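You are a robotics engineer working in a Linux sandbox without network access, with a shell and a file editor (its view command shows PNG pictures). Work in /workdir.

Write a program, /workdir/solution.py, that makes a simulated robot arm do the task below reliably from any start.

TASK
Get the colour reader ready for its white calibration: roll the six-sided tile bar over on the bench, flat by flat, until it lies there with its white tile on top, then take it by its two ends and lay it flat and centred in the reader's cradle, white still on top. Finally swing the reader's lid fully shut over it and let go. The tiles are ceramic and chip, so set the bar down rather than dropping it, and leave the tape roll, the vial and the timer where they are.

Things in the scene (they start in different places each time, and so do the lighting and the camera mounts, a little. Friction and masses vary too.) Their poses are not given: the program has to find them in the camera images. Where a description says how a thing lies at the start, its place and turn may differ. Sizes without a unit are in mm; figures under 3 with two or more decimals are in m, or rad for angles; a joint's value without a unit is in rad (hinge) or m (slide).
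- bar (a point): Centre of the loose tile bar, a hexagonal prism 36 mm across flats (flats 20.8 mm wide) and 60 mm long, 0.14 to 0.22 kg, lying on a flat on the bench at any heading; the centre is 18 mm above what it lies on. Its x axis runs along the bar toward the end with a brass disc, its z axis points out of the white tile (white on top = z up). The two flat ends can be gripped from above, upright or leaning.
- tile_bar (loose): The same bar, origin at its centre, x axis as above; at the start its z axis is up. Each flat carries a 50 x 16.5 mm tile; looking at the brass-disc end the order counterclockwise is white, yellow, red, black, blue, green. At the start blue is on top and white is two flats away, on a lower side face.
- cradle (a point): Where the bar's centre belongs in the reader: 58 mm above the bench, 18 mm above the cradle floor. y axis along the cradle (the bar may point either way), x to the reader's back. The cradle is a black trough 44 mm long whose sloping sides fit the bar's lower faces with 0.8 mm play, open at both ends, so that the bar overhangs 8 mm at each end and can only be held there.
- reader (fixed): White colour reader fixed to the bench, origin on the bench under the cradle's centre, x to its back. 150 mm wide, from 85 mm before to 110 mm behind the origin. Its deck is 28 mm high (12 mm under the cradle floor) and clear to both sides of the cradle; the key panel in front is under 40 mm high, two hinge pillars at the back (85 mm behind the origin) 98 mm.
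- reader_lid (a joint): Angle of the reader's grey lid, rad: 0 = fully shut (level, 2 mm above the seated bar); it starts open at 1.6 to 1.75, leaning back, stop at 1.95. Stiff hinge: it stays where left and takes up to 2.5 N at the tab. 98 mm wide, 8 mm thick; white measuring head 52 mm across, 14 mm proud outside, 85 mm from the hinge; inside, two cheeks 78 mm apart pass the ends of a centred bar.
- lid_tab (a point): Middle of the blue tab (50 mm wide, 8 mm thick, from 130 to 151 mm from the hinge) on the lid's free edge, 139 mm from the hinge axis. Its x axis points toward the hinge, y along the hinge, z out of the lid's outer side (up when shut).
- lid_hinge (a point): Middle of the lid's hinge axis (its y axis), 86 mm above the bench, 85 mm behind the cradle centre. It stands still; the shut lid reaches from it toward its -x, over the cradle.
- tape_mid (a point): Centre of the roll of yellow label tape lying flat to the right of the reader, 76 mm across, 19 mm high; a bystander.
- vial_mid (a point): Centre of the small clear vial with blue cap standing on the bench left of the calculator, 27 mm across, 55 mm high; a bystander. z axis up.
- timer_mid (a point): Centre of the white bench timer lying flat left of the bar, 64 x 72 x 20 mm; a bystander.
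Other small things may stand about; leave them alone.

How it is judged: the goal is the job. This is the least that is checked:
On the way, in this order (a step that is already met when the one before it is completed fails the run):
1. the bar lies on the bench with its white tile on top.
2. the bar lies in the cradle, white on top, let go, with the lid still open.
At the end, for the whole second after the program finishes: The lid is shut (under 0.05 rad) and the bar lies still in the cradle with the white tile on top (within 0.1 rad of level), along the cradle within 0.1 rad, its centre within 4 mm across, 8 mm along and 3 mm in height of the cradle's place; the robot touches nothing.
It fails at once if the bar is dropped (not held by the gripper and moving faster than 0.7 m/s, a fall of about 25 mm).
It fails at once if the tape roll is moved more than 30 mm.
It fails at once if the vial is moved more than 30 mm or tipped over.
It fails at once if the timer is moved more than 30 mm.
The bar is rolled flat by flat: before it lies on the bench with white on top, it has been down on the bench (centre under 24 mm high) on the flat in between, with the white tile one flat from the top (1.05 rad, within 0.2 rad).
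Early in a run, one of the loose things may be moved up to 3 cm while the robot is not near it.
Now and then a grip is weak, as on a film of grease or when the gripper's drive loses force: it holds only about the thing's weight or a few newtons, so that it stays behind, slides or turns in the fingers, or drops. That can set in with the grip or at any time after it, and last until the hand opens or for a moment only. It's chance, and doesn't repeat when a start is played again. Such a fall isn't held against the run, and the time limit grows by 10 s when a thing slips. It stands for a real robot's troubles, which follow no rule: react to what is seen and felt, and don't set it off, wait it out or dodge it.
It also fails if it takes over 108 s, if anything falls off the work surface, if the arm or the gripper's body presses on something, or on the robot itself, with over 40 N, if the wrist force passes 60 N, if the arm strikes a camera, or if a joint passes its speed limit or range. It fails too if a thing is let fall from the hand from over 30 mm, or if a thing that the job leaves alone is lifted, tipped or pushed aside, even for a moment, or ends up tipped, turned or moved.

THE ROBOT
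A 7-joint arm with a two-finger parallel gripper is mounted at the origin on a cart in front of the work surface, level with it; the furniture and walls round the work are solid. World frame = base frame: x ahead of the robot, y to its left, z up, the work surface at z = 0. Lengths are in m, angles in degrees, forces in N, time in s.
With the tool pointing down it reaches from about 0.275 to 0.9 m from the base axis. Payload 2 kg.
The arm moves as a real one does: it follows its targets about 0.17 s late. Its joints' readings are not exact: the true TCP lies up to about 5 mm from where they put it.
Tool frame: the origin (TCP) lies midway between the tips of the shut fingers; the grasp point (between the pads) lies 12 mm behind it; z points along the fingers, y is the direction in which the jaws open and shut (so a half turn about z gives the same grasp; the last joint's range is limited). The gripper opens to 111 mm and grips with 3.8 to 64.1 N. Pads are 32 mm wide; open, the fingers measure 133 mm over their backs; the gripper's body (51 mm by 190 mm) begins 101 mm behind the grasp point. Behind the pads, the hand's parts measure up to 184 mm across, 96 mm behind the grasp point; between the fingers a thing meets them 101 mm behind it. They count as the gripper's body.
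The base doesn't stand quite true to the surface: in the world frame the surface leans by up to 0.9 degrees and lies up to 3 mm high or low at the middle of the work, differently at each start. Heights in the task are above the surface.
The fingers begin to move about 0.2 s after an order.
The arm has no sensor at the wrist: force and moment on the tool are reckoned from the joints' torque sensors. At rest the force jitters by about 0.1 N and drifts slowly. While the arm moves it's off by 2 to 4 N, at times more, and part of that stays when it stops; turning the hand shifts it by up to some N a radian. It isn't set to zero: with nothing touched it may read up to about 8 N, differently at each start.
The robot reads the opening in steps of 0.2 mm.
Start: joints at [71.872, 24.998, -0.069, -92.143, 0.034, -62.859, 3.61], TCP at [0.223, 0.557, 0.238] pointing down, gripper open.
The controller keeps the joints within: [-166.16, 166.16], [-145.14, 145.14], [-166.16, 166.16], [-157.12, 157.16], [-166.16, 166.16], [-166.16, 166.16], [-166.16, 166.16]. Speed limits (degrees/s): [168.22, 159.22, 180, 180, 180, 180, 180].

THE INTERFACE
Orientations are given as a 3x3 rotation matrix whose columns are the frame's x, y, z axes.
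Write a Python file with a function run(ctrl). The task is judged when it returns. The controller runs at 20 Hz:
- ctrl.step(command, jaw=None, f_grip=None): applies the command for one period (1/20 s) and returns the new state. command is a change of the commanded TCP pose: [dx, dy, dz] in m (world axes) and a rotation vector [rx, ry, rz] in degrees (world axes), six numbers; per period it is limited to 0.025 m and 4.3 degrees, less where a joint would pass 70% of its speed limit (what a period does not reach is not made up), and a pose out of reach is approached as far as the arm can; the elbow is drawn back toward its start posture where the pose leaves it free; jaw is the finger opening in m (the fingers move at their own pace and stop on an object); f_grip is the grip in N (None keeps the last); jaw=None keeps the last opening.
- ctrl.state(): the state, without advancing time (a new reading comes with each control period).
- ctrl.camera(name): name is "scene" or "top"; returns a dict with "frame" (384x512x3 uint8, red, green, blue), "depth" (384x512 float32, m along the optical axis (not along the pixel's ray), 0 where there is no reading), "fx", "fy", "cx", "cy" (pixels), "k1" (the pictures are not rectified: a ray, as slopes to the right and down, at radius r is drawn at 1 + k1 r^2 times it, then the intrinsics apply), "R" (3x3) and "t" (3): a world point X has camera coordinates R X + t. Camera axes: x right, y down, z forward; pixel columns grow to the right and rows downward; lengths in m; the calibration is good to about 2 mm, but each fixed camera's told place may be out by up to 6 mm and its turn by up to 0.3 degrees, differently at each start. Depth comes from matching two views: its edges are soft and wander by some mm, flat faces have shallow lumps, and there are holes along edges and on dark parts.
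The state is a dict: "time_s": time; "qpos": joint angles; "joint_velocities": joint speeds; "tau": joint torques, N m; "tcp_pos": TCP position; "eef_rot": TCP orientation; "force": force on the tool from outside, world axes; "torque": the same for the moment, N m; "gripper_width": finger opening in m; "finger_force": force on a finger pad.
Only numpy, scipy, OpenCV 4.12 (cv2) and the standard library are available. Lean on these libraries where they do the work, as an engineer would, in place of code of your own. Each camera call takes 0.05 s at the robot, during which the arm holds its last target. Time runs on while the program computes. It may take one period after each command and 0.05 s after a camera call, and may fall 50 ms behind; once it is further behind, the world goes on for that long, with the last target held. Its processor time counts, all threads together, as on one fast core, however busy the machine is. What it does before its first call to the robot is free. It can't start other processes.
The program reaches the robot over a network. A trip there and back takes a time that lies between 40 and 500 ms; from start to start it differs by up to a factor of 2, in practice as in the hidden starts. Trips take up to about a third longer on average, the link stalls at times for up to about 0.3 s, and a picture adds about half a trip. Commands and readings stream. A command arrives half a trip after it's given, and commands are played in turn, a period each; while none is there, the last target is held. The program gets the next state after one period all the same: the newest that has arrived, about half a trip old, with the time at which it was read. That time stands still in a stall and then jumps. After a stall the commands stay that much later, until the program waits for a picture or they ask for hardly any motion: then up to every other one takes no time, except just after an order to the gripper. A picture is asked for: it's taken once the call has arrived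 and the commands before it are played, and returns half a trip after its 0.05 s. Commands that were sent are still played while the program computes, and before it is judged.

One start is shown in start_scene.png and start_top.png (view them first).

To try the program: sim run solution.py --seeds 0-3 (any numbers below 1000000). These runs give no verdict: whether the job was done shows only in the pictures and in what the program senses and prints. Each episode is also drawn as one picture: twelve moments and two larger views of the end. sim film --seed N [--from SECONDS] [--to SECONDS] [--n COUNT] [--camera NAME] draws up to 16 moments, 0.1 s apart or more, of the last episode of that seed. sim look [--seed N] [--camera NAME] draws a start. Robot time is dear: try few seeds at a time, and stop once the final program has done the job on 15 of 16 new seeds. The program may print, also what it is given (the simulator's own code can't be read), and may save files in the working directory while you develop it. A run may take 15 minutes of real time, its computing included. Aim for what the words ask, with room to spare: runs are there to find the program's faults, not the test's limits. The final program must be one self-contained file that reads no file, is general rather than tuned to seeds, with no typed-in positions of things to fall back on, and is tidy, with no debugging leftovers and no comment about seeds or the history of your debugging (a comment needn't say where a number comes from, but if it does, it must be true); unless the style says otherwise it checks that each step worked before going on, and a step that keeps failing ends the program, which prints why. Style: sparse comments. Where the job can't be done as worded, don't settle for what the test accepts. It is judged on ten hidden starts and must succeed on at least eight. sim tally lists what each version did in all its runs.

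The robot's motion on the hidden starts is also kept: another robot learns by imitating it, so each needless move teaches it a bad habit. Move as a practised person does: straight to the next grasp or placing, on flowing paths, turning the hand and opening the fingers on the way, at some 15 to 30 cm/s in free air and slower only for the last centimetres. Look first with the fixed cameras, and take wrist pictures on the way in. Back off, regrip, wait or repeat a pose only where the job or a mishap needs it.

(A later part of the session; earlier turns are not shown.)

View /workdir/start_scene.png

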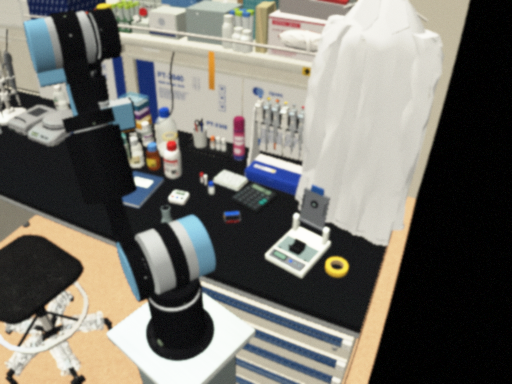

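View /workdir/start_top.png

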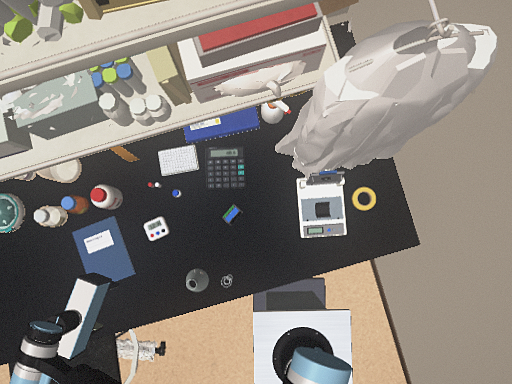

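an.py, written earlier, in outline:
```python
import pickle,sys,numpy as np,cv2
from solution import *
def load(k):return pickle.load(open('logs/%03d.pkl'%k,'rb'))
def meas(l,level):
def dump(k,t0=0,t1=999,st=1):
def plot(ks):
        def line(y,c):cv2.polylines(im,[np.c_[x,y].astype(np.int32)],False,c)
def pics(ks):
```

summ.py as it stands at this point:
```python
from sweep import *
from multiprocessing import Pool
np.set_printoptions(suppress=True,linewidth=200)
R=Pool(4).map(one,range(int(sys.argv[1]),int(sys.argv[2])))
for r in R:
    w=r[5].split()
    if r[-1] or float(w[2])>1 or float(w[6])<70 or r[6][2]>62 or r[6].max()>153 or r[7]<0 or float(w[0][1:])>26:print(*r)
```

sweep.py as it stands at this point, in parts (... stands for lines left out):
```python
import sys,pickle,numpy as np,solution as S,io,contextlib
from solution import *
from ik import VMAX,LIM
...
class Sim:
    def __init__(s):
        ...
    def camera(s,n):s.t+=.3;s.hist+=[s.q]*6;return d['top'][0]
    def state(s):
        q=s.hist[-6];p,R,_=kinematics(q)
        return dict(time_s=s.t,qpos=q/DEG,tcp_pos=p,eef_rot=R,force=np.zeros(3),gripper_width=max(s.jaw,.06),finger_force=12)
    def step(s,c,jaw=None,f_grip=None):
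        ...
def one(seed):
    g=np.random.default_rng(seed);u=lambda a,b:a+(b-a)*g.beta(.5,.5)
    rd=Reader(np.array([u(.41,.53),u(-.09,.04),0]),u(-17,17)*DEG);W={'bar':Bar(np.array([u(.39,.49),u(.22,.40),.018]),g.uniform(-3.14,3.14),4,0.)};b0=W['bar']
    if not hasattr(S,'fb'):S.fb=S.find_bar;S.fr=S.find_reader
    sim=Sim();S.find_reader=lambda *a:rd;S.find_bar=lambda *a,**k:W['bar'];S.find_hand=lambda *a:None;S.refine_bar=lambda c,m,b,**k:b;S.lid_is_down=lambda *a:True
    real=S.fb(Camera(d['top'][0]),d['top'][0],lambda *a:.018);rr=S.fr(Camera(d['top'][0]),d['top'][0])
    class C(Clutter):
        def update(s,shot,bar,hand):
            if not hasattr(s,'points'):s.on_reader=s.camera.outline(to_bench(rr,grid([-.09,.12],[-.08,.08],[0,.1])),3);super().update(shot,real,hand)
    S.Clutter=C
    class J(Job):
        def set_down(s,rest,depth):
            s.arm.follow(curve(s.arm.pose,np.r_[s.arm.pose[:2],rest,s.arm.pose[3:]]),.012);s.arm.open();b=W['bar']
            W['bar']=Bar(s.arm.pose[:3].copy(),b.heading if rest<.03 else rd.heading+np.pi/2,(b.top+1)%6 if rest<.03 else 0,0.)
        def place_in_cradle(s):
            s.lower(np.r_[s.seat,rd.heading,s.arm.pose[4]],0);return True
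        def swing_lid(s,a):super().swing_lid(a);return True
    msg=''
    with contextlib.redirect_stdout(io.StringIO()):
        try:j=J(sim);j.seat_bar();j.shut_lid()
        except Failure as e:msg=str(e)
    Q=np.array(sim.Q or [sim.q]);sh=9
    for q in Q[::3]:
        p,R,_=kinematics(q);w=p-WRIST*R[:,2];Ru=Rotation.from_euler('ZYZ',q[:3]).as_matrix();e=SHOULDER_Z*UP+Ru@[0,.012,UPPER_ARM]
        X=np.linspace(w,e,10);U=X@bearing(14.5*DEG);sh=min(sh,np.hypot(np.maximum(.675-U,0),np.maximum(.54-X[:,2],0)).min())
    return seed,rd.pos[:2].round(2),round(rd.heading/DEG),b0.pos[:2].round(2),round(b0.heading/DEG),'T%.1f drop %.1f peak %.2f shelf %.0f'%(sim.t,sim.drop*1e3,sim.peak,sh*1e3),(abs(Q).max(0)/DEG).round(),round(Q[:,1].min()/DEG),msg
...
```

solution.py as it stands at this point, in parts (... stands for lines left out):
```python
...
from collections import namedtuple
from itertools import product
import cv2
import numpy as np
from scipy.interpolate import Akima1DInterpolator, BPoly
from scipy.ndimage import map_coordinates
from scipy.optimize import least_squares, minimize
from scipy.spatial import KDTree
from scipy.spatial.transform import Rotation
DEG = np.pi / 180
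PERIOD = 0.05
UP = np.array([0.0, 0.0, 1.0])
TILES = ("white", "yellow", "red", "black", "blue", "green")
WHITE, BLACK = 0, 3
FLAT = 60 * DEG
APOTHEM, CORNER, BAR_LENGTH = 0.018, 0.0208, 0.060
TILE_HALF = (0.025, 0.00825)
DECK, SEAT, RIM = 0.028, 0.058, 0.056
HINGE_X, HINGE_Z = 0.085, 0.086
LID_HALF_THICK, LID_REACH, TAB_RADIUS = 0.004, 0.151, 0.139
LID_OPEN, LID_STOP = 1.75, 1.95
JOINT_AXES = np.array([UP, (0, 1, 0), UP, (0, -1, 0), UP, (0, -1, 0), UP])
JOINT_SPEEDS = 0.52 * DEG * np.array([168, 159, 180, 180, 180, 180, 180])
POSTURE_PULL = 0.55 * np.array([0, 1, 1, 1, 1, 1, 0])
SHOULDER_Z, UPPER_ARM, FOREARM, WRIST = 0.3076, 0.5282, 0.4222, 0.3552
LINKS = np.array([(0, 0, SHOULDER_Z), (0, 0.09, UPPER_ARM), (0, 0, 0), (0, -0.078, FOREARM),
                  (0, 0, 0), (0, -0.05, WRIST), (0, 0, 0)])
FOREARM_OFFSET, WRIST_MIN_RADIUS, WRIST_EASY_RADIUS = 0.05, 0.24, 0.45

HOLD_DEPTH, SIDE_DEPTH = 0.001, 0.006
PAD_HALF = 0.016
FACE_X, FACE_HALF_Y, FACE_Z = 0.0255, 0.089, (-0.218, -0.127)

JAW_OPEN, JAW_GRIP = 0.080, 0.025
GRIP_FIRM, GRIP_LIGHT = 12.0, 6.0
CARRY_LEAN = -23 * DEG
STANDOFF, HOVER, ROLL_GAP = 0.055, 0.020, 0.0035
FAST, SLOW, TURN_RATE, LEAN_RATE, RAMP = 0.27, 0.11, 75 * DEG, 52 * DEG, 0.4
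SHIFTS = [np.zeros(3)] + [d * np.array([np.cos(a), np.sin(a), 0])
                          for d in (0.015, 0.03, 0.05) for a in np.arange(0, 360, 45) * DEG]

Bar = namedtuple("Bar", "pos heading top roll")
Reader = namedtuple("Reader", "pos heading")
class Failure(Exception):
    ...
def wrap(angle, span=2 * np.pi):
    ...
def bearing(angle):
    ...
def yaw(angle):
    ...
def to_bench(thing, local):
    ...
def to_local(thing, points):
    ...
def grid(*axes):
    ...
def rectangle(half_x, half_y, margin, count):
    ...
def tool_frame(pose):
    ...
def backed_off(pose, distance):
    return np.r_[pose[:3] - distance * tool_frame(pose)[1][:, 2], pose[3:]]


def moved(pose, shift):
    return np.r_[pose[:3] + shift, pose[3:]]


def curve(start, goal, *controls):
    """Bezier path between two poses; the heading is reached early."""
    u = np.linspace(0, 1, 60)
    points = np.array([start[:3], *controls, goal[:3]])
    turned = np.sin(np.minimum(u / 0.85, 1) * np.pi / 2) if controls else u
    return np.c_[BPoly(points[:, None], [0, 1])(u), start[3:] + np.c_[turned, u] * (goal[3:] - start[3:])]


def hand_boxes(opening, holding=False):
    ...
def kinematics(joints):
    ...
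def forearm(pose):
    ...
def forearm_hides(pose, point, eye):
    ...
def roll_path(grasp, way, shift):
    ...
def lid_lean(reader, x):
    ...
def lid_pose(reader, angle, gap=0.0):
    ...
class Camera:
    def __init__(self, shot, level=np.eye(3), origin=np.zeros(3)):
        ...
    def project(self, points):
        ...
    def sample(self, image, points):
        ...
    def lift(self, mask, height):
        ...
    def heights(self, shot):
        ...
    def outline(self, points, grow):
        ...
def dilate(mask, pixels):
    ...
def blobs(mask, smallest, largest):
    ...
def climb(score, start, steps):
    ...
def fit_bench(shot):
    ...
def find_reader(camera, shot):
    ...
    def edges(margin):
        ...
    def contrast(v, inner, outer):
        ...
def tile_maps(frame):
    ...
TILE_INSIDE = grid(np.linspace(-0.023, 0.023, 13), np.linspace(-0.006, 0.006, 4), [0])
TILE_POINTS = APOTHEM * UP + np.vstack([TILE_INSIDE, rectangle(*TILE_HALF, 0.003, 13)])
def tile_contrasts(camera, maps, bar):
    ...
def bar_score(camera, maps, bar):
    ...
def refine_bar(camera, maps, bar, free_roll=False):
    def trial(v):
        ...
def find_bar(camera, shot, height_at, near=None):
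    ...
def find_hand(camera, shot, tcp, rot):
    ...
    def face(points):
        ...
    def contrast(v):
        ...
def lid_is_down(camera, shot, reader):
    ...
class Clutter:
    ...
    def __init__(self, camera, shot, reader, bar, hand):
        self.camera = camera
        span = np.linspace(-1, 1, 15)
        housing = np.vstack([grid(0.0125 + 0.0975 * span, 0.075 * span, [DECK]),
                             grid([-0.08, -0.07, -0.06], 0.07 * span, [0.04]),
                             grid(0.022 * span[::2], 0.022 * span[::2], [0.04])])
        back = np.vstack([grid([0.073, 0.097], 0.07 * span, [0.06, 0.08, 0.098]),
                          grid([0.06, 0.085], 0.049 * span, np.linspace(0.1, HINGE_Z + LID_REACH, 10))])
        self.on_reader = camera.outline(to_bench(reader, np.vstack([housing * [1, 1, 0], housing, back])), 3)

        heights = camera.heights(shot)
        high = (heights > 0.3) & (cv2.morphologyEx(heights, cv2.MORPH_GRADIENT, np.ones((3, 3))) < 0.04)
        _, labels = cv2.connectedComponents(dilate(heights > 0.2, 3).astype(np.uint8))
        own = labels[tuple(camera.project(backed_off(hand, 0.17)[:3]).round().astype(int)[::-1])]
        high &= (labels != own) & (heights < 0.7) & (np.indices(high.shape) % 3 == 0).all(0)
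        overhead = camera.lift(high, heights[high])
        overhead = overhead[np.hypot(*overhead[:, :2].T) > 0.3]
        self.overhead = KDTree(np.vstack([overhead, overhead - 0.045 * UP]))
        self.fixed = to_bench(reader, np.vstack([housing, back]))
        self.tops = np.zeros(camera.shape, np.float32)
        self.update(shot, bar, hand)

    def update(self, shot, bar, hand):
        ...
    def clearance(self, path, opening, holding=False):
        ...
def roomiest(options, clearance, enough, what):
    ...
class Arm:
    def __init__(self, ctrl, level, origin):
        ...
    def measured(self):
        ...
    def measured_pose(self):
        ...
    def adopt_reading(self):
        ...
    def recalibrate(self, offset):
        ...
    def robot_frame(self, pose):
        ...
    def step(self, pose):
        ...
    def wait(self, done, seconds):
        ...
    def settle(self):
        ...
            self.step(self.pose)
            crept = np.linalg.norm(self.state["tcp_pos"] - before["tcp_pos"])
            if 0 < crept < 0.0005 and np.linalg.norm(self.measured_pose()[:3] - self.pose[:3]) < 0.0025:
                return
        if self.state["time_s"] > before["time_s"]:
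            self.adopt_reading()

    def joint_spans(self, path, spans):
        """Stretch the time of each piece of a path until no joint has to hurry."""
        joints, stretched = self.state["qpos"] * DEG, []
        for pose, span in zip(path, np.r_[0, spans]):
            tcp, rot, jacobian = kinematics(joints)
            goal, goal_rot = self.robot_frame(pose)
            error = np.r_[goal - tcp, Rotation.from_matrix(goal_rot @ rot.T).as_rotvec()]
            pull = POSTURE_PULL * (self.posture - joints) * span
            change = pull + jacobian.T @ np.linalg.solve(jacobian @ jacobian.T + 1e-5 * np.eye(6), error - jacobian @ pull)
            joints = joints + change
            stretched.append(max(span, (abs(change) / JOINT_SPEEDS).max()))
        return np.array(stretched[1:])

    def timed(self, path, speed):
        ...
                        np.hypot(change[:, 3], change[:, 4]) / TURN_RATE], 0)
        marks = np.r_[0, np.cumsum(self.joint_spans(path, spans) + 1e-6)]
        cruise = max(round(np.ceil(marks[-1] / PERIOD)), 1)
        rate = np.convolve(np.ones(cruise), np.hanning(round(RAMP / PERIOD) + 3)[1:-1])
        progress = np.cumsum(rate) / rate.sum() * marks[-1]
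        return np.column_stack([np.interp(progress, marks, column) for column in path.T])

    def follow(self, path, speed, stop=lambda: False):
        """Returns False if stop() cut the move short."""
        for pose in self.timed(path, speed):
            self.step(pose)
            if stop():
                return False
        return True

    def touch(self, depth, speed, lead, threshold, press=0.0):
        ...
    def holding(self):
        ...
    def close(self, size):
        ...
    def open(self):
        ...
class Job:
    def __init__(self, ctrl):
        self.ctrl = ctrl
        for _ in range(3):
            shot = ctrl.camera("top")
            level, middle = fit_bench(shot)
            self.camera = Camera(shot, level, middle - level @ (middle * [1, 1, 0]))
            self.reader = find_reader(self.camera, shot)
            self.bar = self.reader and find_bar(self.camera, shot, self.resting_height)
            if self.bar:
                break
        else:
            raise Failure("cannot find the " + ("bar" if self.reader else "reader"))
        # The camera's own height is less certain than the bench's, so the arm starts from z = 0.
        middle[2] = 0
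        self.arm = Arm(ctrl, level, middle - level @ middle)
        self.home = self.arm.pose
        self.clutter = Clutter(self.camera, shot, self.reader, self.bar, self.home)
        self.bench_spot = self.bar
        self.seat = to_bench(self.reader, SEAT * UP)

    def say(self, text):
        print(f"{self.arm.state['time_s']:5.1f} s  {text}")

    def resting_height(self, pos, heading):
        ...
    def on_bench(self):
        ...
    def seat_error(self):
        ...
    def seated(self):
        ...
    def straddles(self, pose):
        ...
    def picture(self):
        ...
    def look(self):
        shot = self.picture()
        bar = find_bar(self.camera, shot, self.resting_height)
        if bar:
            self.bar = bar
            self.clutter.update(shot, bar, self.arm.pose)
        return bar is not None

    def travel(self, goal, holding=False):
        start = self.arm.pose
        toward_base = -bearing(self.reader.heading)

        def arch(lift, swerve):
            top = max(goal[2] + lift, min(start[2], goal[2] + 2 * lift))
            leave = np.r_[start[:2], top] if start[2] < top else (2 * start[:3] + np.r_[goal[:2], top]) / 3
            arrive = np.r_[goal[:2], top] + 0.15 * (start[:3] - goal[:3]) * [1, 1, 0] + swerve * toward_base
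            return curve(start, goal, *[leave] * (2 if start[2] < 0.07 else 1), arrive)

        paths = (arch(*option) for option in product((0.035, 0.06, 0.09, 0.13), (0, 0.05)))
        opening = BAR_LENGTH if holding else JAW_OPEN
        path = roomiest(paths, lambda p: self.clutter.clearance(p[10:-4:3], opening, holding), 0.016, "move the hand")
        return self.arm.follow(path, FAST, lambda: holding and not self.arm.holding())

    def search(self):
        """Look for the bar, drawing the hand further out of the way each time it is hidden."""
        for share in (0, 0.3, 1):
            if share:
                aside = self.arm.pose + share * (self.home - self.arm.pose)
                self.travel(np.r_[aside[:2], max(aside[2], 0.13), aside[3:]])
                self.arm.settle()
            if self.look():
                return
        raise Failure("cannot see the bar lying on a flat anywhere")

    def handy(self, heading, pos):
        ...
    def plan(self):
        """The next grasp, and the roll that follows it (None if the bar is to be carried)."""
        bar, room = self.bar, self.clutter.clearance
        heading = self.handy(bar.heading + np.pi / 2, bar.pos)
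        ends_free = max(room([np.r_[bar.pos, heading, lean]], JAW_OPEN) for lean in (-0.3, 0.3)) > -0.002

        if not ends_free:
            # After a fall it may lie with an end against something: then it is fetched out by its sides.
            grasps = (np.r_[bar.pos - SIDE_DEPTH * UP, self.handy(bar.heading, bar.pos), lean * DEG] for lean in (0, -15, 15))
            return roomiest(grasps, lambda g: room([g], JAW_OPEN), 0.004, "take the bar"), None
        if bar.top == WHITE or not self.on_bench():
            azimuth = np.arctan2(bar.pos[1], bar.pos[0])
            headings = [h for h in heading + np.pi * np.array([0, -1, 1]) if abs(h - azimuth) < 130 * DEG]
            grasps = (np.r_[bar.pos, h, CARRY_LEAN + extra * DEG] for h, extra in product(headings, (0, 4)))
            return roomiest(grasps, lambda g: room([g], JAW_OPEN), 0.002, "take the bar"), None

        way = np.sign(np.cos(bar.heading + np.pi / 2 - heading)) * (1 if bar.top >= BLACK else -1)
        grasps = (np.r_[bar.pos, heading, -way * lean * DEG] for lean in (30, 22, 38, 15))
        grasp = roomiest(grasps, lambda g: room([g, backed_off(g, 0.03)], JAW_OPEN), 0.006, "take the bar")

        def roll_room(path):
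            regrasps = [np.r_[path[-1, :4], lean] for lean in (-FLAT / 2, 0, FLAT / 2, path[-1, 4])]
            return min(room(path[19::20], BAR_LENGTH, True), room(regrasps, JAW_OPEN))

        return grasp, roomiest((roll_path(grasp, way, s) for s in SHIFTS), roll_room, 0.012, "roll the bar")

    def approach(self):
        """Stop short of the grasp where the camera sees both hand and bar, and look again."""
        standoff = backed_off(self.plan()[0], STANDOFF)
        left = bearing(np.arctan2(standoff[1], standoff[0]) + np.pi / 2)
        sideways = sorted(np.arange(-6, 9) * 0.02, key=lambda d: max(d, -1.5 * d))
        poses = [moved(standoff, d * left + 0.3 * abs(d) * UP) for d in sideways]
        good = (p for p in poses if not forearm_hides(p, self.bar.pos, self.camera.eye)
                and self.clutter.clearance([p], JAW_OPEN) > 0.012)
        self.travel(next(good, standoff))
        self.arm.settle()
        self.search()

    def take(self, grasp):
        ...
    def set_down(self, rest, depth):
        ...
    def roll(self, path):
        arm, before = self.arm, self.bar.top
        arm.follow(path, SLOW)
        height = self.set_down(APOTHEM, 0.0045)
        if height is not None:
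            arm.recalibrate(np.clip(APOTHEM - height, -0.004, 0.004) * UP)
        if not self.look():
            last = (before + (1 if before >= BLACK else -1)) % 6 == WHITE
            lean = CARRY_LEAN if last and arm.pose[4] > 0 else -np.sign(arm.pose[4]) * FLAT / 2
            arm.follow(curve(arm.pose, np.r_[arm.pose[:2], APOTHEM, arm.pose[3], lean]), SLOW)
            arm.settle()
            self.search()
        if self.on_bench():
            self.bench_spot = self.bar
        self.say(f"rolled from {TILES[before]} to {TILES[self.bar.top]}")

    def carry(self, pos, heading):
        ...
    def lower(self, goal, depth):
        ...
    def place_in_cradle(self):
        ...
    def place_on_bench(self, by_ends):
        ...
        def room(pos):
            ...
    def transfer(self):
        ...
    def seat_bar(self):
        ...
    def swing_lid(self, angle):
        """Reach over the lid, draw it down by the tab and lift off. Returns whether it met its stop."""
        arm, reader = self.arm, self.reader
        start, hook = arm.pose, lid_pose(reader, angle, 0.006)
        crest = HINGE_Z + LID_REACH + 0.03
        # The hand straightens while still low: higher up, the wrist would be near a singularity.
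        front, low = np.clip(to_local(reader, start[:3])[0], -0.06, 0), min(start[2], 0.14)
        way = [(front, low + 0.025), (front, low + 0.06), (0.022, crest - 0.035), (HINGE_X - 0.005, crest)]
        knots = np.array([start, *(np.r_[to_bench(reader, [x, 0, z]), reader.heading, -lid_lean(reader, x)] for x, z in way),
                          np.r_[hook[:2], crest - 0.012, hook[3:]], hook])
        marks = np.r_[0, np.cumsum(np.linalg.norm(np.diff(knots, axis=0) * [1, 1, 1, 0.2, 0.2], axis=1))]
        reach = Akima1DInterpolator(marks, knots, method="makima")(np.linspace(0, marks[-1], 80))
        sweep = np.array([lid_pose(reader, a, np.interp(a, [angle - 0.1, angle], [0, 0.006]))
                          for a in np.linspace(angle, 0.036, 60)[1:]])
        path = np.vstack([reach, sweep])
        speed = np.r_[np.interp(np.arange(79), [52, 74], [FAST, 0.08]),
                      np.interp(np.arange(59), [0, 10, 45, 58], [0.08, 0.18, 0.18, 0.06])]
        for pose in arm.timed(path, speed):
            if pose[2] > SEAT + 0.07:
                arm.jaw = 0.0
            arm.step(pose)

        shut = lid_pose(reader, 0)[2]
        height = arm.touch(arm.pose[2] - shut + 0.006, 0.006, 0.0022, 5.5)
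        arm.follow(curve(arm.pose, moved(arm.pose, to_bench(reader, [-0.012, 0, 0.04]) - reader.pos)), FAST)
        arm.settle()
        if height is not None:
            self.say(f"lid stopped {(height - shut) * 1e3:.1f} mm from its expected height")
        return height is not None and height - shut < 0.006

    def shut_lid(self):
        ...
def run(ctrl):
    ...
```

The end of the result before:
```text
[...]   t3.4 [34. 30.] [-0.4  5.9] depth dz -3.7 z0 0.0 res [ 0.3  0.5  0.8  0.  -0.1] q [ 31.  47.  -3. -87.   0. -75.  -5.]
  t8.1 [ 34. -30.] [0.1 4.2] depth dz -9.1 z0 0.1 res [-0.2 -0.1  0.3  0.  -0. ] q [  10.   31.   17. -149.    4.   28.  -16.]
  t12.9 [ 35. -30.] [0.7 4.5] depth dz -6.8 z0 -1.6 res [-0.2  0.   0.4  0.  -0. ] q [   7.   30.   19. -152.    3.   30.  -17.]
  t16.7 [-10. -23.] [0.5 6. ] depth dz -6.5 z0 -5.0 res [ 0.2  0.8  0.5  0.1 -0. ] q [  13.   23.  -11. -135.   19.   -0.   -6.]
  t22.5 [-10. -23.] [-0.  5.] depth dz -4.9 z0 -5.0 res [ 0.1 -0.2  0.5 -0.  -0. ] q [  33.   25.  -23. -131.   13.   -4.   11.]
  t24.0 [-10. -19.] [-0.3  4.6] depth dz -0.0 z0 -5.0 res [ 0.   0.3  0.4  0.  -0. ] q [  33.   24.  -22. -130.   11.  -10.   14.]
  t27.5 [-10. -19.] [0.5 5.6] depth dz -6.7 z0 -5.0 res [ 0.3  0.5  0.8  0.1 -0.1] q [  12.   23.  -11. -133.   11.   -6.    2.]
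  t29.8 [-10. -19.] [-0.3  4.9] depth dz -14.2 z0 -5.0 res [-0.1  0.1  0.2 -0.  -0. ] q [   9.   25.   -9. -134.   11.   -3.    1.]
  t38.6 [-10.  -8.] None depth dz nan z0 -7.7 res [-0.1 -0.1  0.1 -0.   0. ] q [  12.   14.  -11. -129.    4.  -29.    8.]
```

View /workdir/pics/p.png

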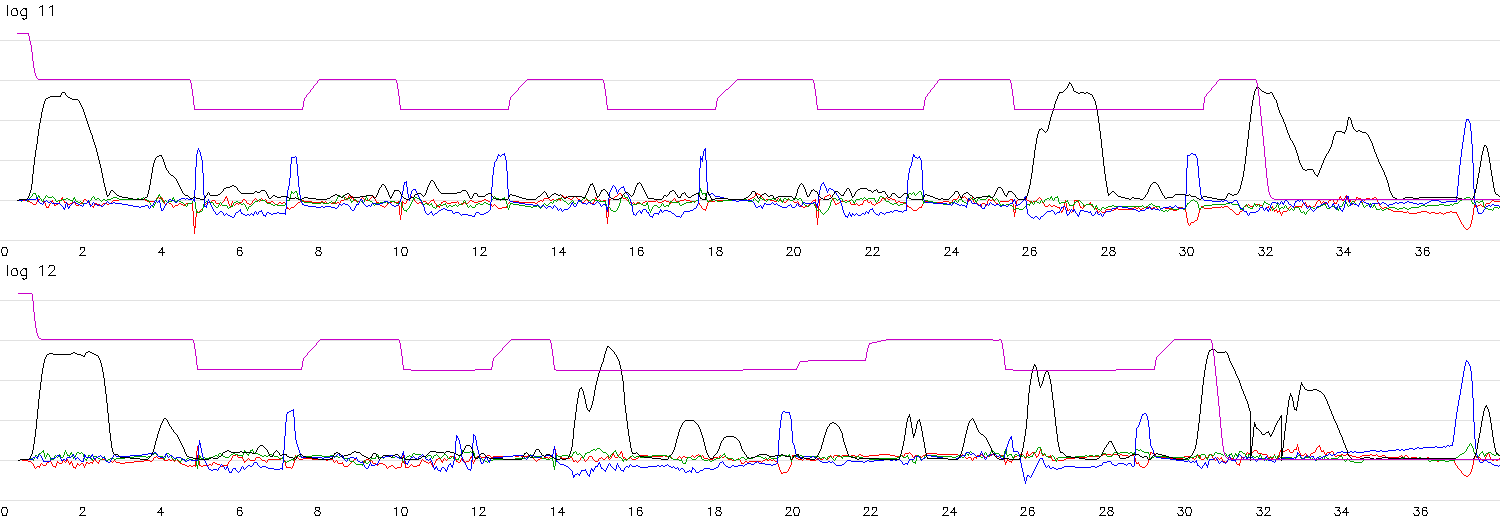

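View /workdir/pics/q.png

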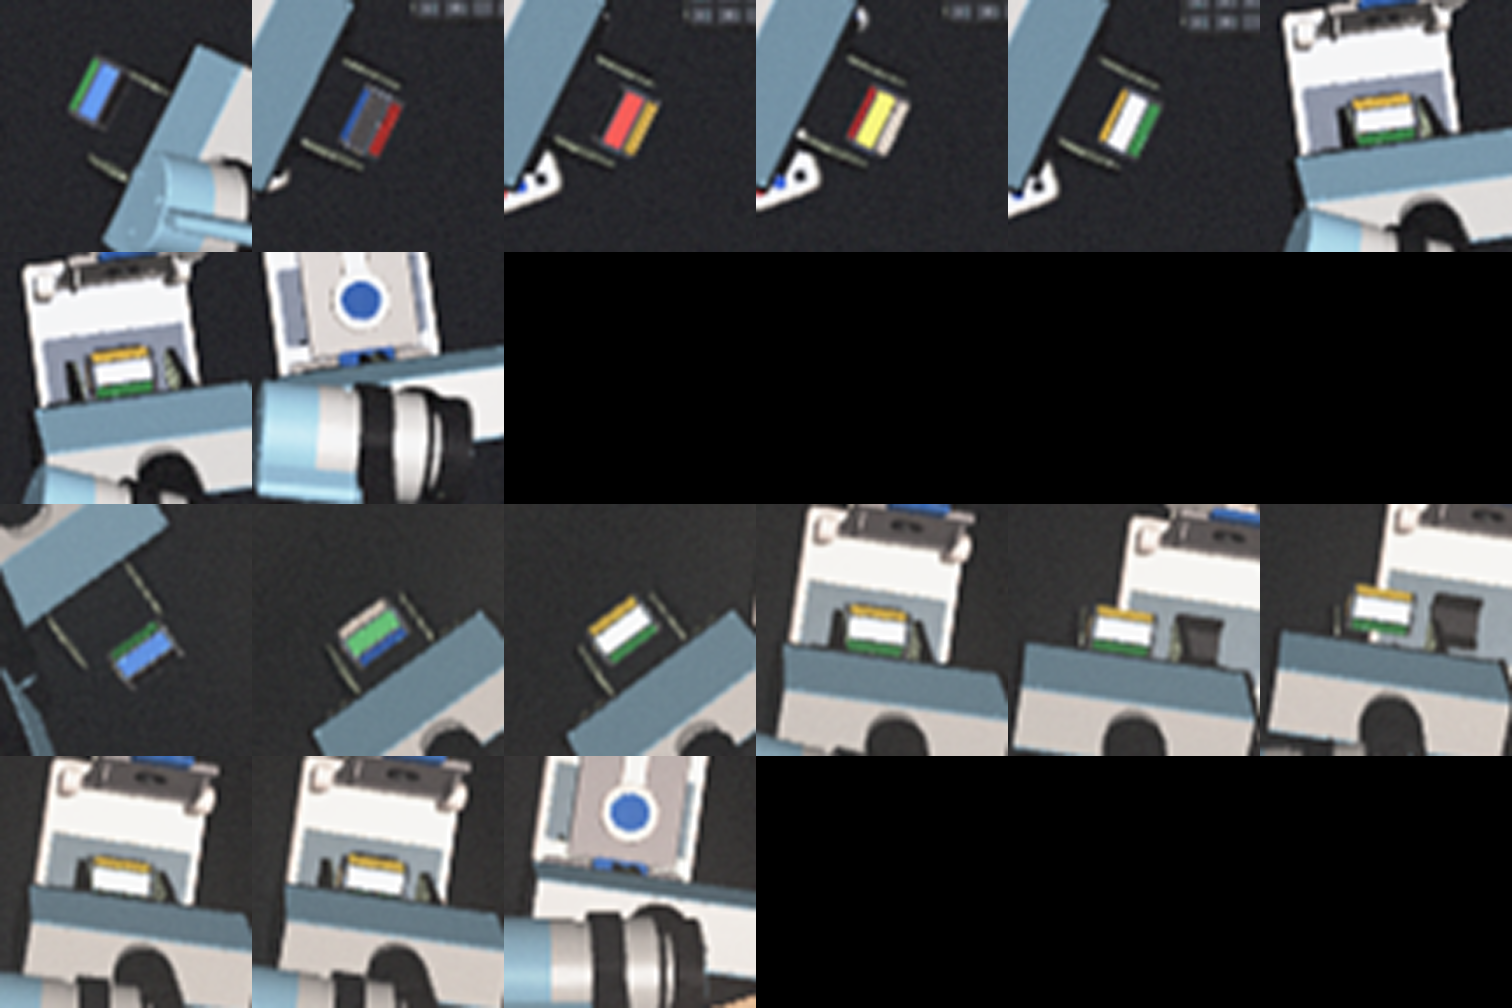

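```bash
cd /workdir; python3 -c "
from an import *
dump(12,11.2,12.5)"
```

```text
11.23 follow<roll            [414.9 175.9  24.1  35.   -7.5] z23.3 [ 1.5  3.8 -1.1] w59.9 f12.0
11.28 follow<roll            [414.1 175.4  24.   35.  -10. ] z23.5 [ 0.7  4.1 -0. ] w59.9 f12.0
11.33 follow<roll            [413.4 174.9  23.8  35.  -12.5] z23.6 [ 1.6  4.7 -0.3] w59.9 f12.0
11.38 follow<roll            [412.7 174.4  23.6  35.  -15. ] z23.7 [ 1.2  4.4 -0.9] w59.9 f12.0
11.43 follow<roll            [412.  173.9  23.3  35.  -17.5] z23.7 [1.7 3.8 0.4] w59.9 f12.0
11.48 follow<roll            [411.3 173.4  23.1  35.  -19.8] z23.6 [2.1 3.6 1. ] w59.9 f12.0
11.53 follow<roll            [410.7 173.   22.8  35.  -22. ] z23.4 [2.2 4.3 0. ] w59.9 f12.0
11.58 follow<roll            [410.1 172.6  22.5  35.  -24.1] z23.2 [2.4 3.6 2.2] w59.9 f12.0
11.63 follow<roll            [409.6 172.3  22.2  35.  -25.9] z23.0 [1.  3.4 7.9] w59.9 f12.0
11.68 follow<roll            [409.2 172.   21.9  35.  -27.5] z22.9 [0.7 3.4 7.2] w59.9 f12.0
11.73 follow<roll            [408.9 171.8  21.7  35.  -28.6] z22.8 [0.8 4.5 5.5] w59.9 f12.0
11.78 follow<roll            [408.7 171.6  21.6  35.  -29.4] z22.6 [1.9 5.6 1.7] w59.9 f12.0
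11.83 follow<roll            [408.6 171.5  21.5  35.  -29.8] z22.4 [0.7 5.1 1.2] w59.9 f12.0
11.88 follow<roll            [408.6 171.5  21.5  35.  -30. ] z22.4 [0.9 5.3 0.5] w59.9 f12.0
11.93 follow<roll            [408.6 171.5  21.5  35.  -30. ] z22.4 [ 0.9  5.2 -0.5] w59.9 f12.0
11.98 touch<set_down         [408.6 171.5  20.9  35.  -30. ] z22.2 [ 1.6  5.4 -0.7] w59.9 f12.0
12.03 touch<set_down         [408.6 171.5  20.3  35.  -30. ] z21.7 [ 2.2  5.1 -0.3] w59.9 f12.0
12.08 touch<set_down         [408.6 171.5  19.7  35.  -30. ] z21.4 [0.5 5.5 8.2] w59.9 f12.0
12.13 touch<set_down         [408.6 171.5  20.4  35.  -30. ] z21.3 [1.5 3.8 7.8] w60.1 f6.0
12.18 wait<open              [408.6 171.5  20.4  35.  -30. ] z21.3 [2.2 3.9 4.7] w60.1 f6.0
12.23 wait<open              [408.6 171.5  20.4  35.  -30. ] z21.2 [2.3 3.6 3. ] w60.1 f6.0
12.28 wait<open              [408.6 171.5  20.4  35.  -30. ] z21.2 [2.  3.7 1. ] w60.1 f6.0
12.33 wait<open              [408.6 171.5  20.4  35.  -30. ] z21.2 [1.8 3.3 1.3] w60.1 f6.0
12.38 wait<open              [408.6 171.5  20.4  35.  -30. ] z21.2 [2.1 3.  2.5] w60.1 f6.0
12.43 wait<open              [408.6 171.5  20.4  35.  -30. ] z21.2 [2.3 2.8 2.1] w60.1 f6.0
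12.48 wait<open              [408.6 171.5  20.4  35.  -30. ] z21.2 [2.4 3.2 1.1] w60.1 f6.0
```

```bash
cd /workdir; python3 - <<'E'
s=open('solution.py').read()
def rep(a,b):
    global s
    assert s.count(a)==1,a
    s=s.replace(a,b)
rep("""            arm.recalibrate(np.clip(APOTHEM - height, -0.004, 0.004) * UP)""","""            arm.recalibrate(0.6 * np.clip(APOTHEM - height, -0.005, 0.005) * UP)""")
rep("arm.pose[2] - shut + 0.006, 0.006","arm.pose[2] - shut + 0.01, 0.006")
rep("""                             grid(0.022 * span[::2], 0.022 * span[::2], [0.04])])""","""                             grid(0.022 * span[::2], 0.022 * span[::2], [0.04]),
                             grid([-0.02, 0.02], 0.022 * span[::2], [0.05])])""")
rep("p[10:-4:3]","p[10:-9:3]")
open('solution.py','w').write(s)
b=open('devB.py').read();i=b.index('\n_pc=Job.place_in_cradle')
open('devB.py','w').write(s+b[i:].replace("0.068","0.066"))
E
sim run devB.py --seeds 11-11;python3 -c "
from an import *
np.set_printoptions(suppress=True,linewidth=200)
K=[13]
plot(K);pics(K)"
```

View /workdir/pics/p.png

View /workdir/pics/q.png

```text
seed 11: ran (41.38 s, 0.88 s of it while the program computed)
  peaks (forces smoothed over 0.04 s; joint_speed as a share of its limit): {'wrist_N': 22.94, 'joint_speed': 0.44}
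  printed:
      8.0 s  rolled from blue to green
     13.8 s  rolled from green to white
     24.3 s  let go in the cradle
     31.6 s  let go in the cradle
     31.9 s  bar seated: 0.1 mm across, -0.6 mm along, 0.01 rad askew
     39.7 s  lid stopped -3.2 mm from its expected height
     39.7 s  lid shut
    log 13
seed 11 drawn, picture: /workdir/pics/film_24_11.png
1 run
```

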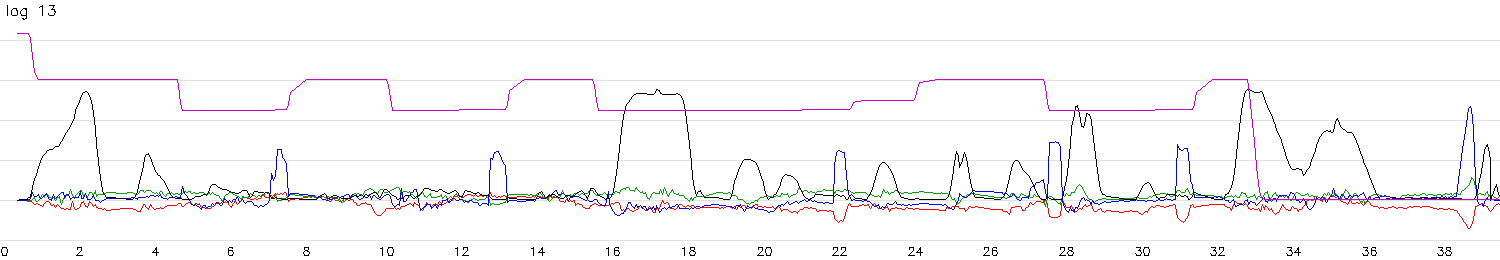

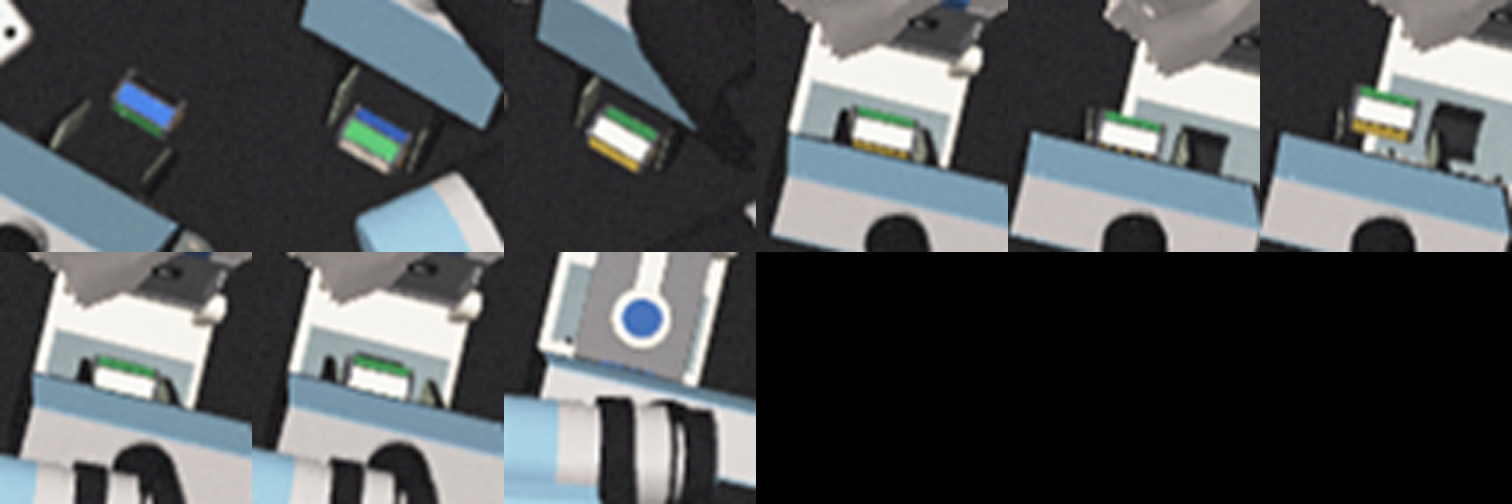

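```bash
cd /workdir; python3 - <<'E'
s=open('solution.py').read()
def rep(a,b):
    global s
    assert s.count(a)==1,a
    s=s.replace(a,b)
rep("for lean in (-0.3, 0.3)) > -0.002","for lean in (-0.3, 0.3)) > 0.001")
rep("CARRY_LEAN = -23 * DEG","VIEW_ANGLE = 23 * DEG")
rep("""        self.seat = to_bench(self.reader, SEAT * UP)
""","""        self.seat = to_bench(self.reader, SEAT * UP)
        # Leaning back this far, the hand lets the camera see the bar over the cradle.
        eye = to_local(self.reader, self.camera.eye)
        self.carry_lean = np.arctan2(eye[0], eye[2]) - VIEW_ANGLE
""")
rep("""            grasps = (np.r_[bar.pos, h, CARRY_LEAN + extra * DEG] for h, extra in product(headings, (0, 4)))""","""            grasps = (np.r_[bar.pos, h, self.carry_lean + extra * DEG] for h, extra in product(headings, (0, 3)))""")
rep("lean = CARRY_LEAN if","lean = self.carry_lean if")
open('solution.py','w').write(s)
b=open('devB.py').read();i=b.index('\n_pc=Job.place_in_cradle')
open('devB.py','w').write(s+b[i:])
E
sim run devB.py --seeds 11-11;python3 -c "
from an import *
np.set_printoptions(suppress=True,linewidth=200)
K=[14]
plot(K);pics(K)"; OMP_NUM_THREADS=1 python3 summ.py 0 160
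```

View /workdir/pics/p.png

View /workdir/pics/q.png

```text
seed 11: ran (41.24 s, 0.68 s of it while the program computed)
  peaks (forces smoothed over 0.04 s; joint_speed as a share of its limit): {'wrist_N': 20.42, 'joint_speed': 0.46}
  printed:
      8.1 s  rolled from blue to green
     13.8 s  rolled from green to white
     24.2 s  let go in the cradle
     31.5 s  let go in the cradle
     31.8 s  bar seated: -0.1 mm across, -0.6 mm along, 0.00 rad askew
     39.4 s  lid stopped -1.9 mm from its expected height
     39.4 s  lid shut
    log 14
seed 11 drawn, picture: /workdir/pics/film_25_11.png
1 run
0 [0.51 0.02] -3 [0.49 0.4 ] 83 T0.3 drop 0.0 peak 0.00 shelf 320 [72. 25.  0. 92.  0. 63.  4.] 25 no room to move the hand
32 [ 0.42 -0.01] 9 [0.42 0.28] -32 T26.4 drop 0.2 peak 0.76 shelf 178 [ 72.  59.  41. 145. 112.  72. 148.] 7 
42 [ 0.5  -0.09] -14 [0.4  0.36] 20 T26.1 drop 0.0 peak 0.52 shelf 226 [ 81.  54.  48. 136.  48.  63. 120.] 14 
51 [ 0.52 -0.02] 15 [0.43 0.23] -35 T26.1 drop 0.0 peak 0.55 shelf 169 [ 72.  58.  45. 143. 109.  70. 152.] 12 
65 [0.41 0.  ] 16 [0.49 0.4 ] 160 T45.7 drop 0.0 peak 0.28 shelf 137 [72. 45. 16. 98. 13. 63. 62.] 25 the bar keeps missing its place
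80 [ 0.53 -0.09] 13 [0.49 0.38] 39 T26.3 drop 0.0 peak 0.52 shelf 126 [ 81.  62.  26. 129.  42.  63. 113.] 14 
89 [0.45 0.04] 8 [0.48 0.4 ] 89 T0.3 drop 0.0 peak 0.00 shelf 320 [72. 25.  0. 92.  0. 63.  4.] 25 no room to move the hand
118 [0.48 0.04] -10 [0.39 0.35] -8 T26.1 drop 0.0 peak 0.53 shelf 195 [ 75.  57.  43. 134.  98.  71. 158.] 10 
121 [ 0.51 -0.04] 2 [0.49 0.38] 40 T26.4 drop 0.0 peak 0.52 shelf 123 [ 81.  62.  27. 136.  44.  63. 114.] 14 
127 [ 0.42 -0.08] -9 [0.49 0.39] 161 T45.7 drop 0.0 peak 0.27 shelf 140 [72. 44. 15. 98. 12. 63. 60.] 25 the bar keeps missing its place
131 [0.47 0.03] -17 [0.49 0.4 ] 158 T45.7 drop 0.0 peak 0.28 shelf 139 [72. 44. 16. 98. 13. 63. 64.] 25 the bar keeps missing its place
147 [0.48 0.02] -16 [0.49 0.39] -178 T45.5 drop 0.0 peak 0.25 shelf 141 [72. 44. 13. 99. 10. 63. 40.] 25 the bar keeps missing its place
155 [ 0.42 -0.06] -13 [0.4  0.32] -33 T27.0 drop 0.0 peak 0.57 shelf 169 [ 72.  56.  41. 144. 129.  73. 165.] 10
```

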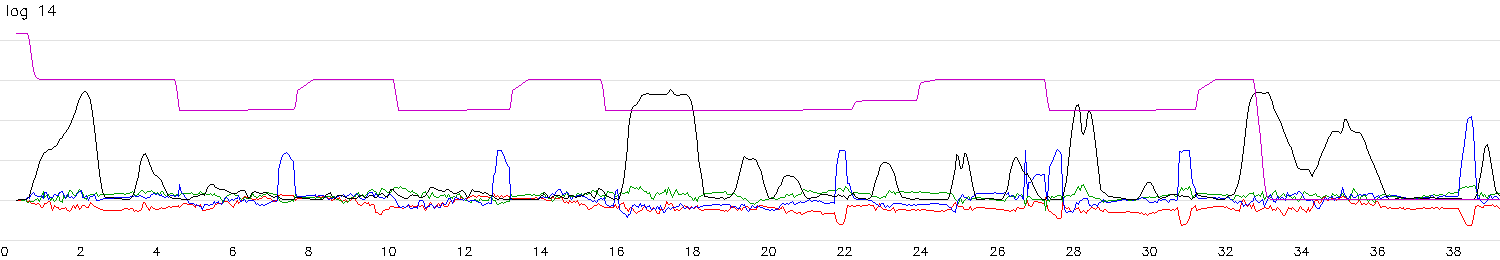

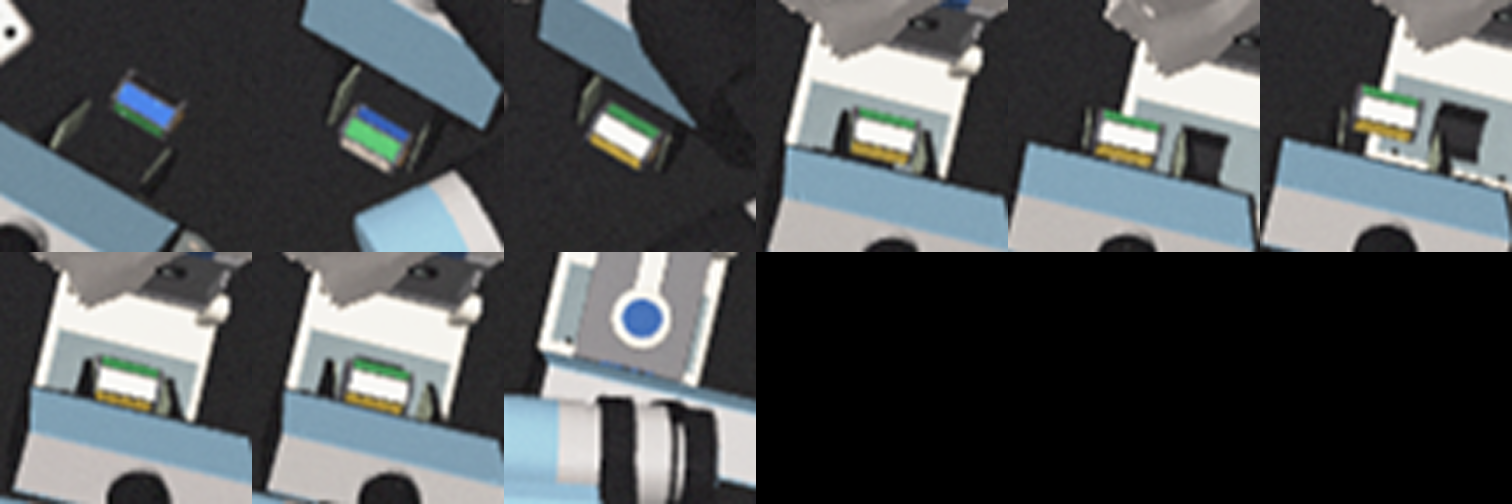

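```bash
cd /workdir; python3 - <<'E'
s=open('solution.py').read()
def rep(a,b):
    global s
    assert s.count(a)==1,a
    s=s.replace(a,b)
rep("""                             grid(0.022 * span[::2], 0.022 * span[::2], [0.04]),
                             grid([-0.02, 0.02], 0.022 * span[::2], [0.05])])""","""                             grid(0.022 * span[::2], 0.022 * span[::2], [0.05])])""")
rep("def curve(start, goal, *controls):","def curve(start, goal, *controls, lean_early=False):")
rep("""    return np.c_[BPoly(points[:, None], [0, 1])(u), start[3:] + np.c_[turned, u] * (goal[3:] - start[3:])]
""","""    leaned = np.sin(np.minimum(u / 0.6, 1) * np.pi / 2) if lean_early else u
    return np.c_[BPoly(points[:, None], [0, 1])(u), start[3:] + np.c_[turned, leaned] * (goal[3:] - start[3:])]
""")
i=s.index("    def joint_spans");j=s.index("    def follow(")
s=s[:i]+'''    def rehearse(self, path, speed):
        """Time for each piece of a path at which no joint has to hurry, and the joints at its end."""
        change = np.diff(path, axis=0)
        spans = np.max([np.linalg.norm(change[:, :3], axis=1) / speed, abs(change[:, 4]) / LEAN_RATE,
                        np.hypot(change[:, 3], change[:, 4]) / TURN_RATE], 0)
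        joints, stretched = self.state["qpos"] * DEG, []
        for pose, span in zip(path, np.r_[0, spans]):
            tcp, rot, jacobian = kinematics(joints)
            goal, goal_rot = self.robot_frame(pose)
            error = np.r_[goal - tcp, Rotation.from_matrix(goal_rot @ rot.T).as_rotvec()]
            pull = POSTURE_PULL * (self.posture - joints) * span
            turn = pull + jacobian.T @ np.linalg.solve(jacobian @ jacobian.T + 1e-5 * np.eye(6), error - jacobian @ pull)
            joints = joints + turn
            stretched.append(max(span, (abs(turn) / JOINT_SPEEDS).max()))
        return np.array(stretched[1:]), joints

    def timed(self, path, speed):
        """A pose for each period, easing in and out."""
        marks = np.r_[0, np.cumsum(self.rehearse(path, speed)[0] + 1e-6)]
        cruise = np.ones(int(marks[-1] / PERIOD) + 1)
        rate = np.convolve(cruise, np.hanning(round(RAMP / PERIOD) + 3)[1:-1])
        progress = np.cumsum(rate) / rate.sum() * marks[-1]
        return np.column_stack([np.interp(progress, marks, column) for column in path.T])

'''+s[j:]
i=s.index("    def travel(");j=s.index("    def search(")
s=s[:i]+'''    def travel(self, *goals, holding=False):
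        """Move in an arch to the first goal that has a free way. Returns False if a held bar is lost."""
        arm, start = self.arm, self.arm.pose

        def arch(goal, swerve, lift, lean_early):
            top = max(goal[2] + lift, min(start[2], goal[2] + 2 * lift))
            leave = np.r_[start[:2], top] if start[2] < top else (2 * start[:3] + np.r_[goal[:2], top]) / 3
            arrive = np.r_[0.85 * goal[:2] + 0.15 * start[:2], top] - swerve * bearing(self.reader.heading)
            return curve(start, goal, *[leave] * (2 if start[2] < 0.07 else 1), arrive, lean_early=lean_early)

        def room(path):
            free = self.clutter.clearance(path[10:-9:3], arm.held if holding else JAW_OPEN, holding)
            wound_up = free > 0 and abs(arm.rehearse(path[2::3], FAST)[1][4]) > 75 * DEG
            return min(free, 0.004) if wound_up else free

        lifts = (0.035, 0.06, 0.1) if holding else (0.02, 0.05, 0.1)
        paths = (arch(*option) for option in product(goals, (0, 0.06), lifts, (False, True)))
        path = roomiest(paths, room, 0.014, "move the hand")
        return arm.follow(path, FAST, lambda: holding and not arm.holding())

'''+s[j:]
rep("""        good = (p for p in poses if not forearm_hides(p, self.bar.pos, self.camera.eye)
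                and self.clutter.clearance([p], JAW_OPEN) > 0.012)
        self.travel(next(good, standoff))
""","""        good = (p for p in poses if not forearm_hides(p, self.bar.pos, self.camera.eye)
                and self.clutter.clearance([p], JAW_OPEN) > 0.012)
        self.travel(next(good, standoff), standoff)
""")
open('solution.py','w').write(s)
b=open('devB.py').read();i=b.index('\n_pc=Job.place_in_cradle')
open('devB.py','w').write(s+b[i:])
w=open('sweep.py').read().replace("gripper_width=max(s.jaw,.06)","gripper_width=max(s.jaw,s.job.arm.held if hasattr(s,'job') else .06)").replace("try:j=J(sim);","try:j=J(sim);sim.job=j;")
w=w.replace("(b.top+1)%6 if rest<.03 else 0","((b.top+1)%6 if s.arm.held>.05 else b.top) if rest<.03 else 0")
open('sweep.py','w').write(w)
E
OMP_NUM_THREADS=1 python3 summ.py 0 200;sim run devB.py --seeds 11-11;python3 -c "
from an import *
np.set_printoptions(suppress=True,linewidth=200)
K=[15]
plot(K);pics(K)"
```

View /workdir/pics/p.png

View /workdir/pics/q.png

```text
32 [ 0.42 -0.01] 9 [0.42 0.28] -32 T25.5 drop 0.0 peak 0.53 shelf 176 [ 72.  53.  63. 146.  63.  72.  90.] 7 
51 [ 0.52 -0.02] 15 [0.43 0.23] -35 T25.5 drop 0.0 peak 0.51 shelf 167 [ 72.  52.  64. 147.  54.  69.  85.] 12 
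65 [0.41 0.  ] 16 [0.49 0.4 ] 160 T30.5 drop 0.0 peak 0.52 shelf 117 [ 72.  57.  36. 146.  23.  88.  62.] 6 
80 [ 0.53 -0.09] 13 [0.49 0.38] 39 T26.2 drop 0.0 peak 0.52 shelf 126 [ 81.  62.  26. 129.  42.  63. 113.] 14 
118 [0.48 0.04] -10 [0.39 0.35] -8 T26.1 drop 0.0 peak 0.53 shelf 194 [ 75.  57.  43. 134.  98.  71. 158.] 11 
121 [ 0.51 -0.04] 2 [0.49 0.38] 40 T26.3 drop 0.0 peak 0.52 shelf 123 [ 81.  62.  27. 136.  44.  63. 114.] 14 
127 [ 0.42 -0.08] -9 [0.49 0.39] 161 T30.9 drop 0.0 peak 0.52 shelf 120 [ 72.  57.  37. 145.  31.  87.  60.] 8 
131 [0.47 0.03] -17 [0.49 0.4 ] 158 T30.6 drop 0.0 peak 0.51 shelf 117 [ 78.  57.  45. 134.  36.  88.  64.] 16 
147 [0.48 0.02] -16 [0.49 0.39] -178 T30.6 drop 0.0 peak 0.51 shelf 137 [ 75.  55.  46. 133.  44.  79.  90.] 17 
155 [ 0.42 -0.06] -13 [0.4  0.32] -33 T27.1 drop 10.2 peak 0.65 shelf 161 [ 72.  53.  88. 157.  73.  73.  97.] 10 
163 [ 0.53 -0.05] -10 [0.49 0.33] 37 T26.1 drop 0.0 peak 0.52 shelf 144 [ 73.  53.  37. 132.  54.  63. 122.] 17 
169 [ 0.44 -0.05] 0 [0.49 0.38] 7 T31.9 drop 0.0 peak 0.52 shelf 158 [ 72.  56.  46. 143.  32.  69.  86.] 10 
177 [ 0.49 -0.02] 16 [0.4  0.22] -142 T0.3 drop 0.0 peak 0.00 shelf 320 [72. 25.  0. 92.  0. 63.  4.] 25 no room to roll the bar
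seed 11: ran (56.6 s, 1.15 s of it while the program computed)
  peaks (forces smoothed over 0.04 s; joint_speed as a share of its limit): {'wrist_N': 22.02, 'joint_speed': 0.51}
  printed:
      8.1 s  rolled from blue to green
     13.8 s  rolled from green to white
     24.3 s  let go in the cradle
     37.2 s  put the bar back on the bench
     47.1 s  let go in the cradle
     47.4 s  bar seated: -0.5 mm across, 1.1 mm along, -0.01 rad askew
     54.8 s  lid stopped -0.5 mm from its expected height
     54.8 s  lid shut
    log 15
seed 11 drawn, picture: /workdir/pics/film_26_11.png
1 run
```

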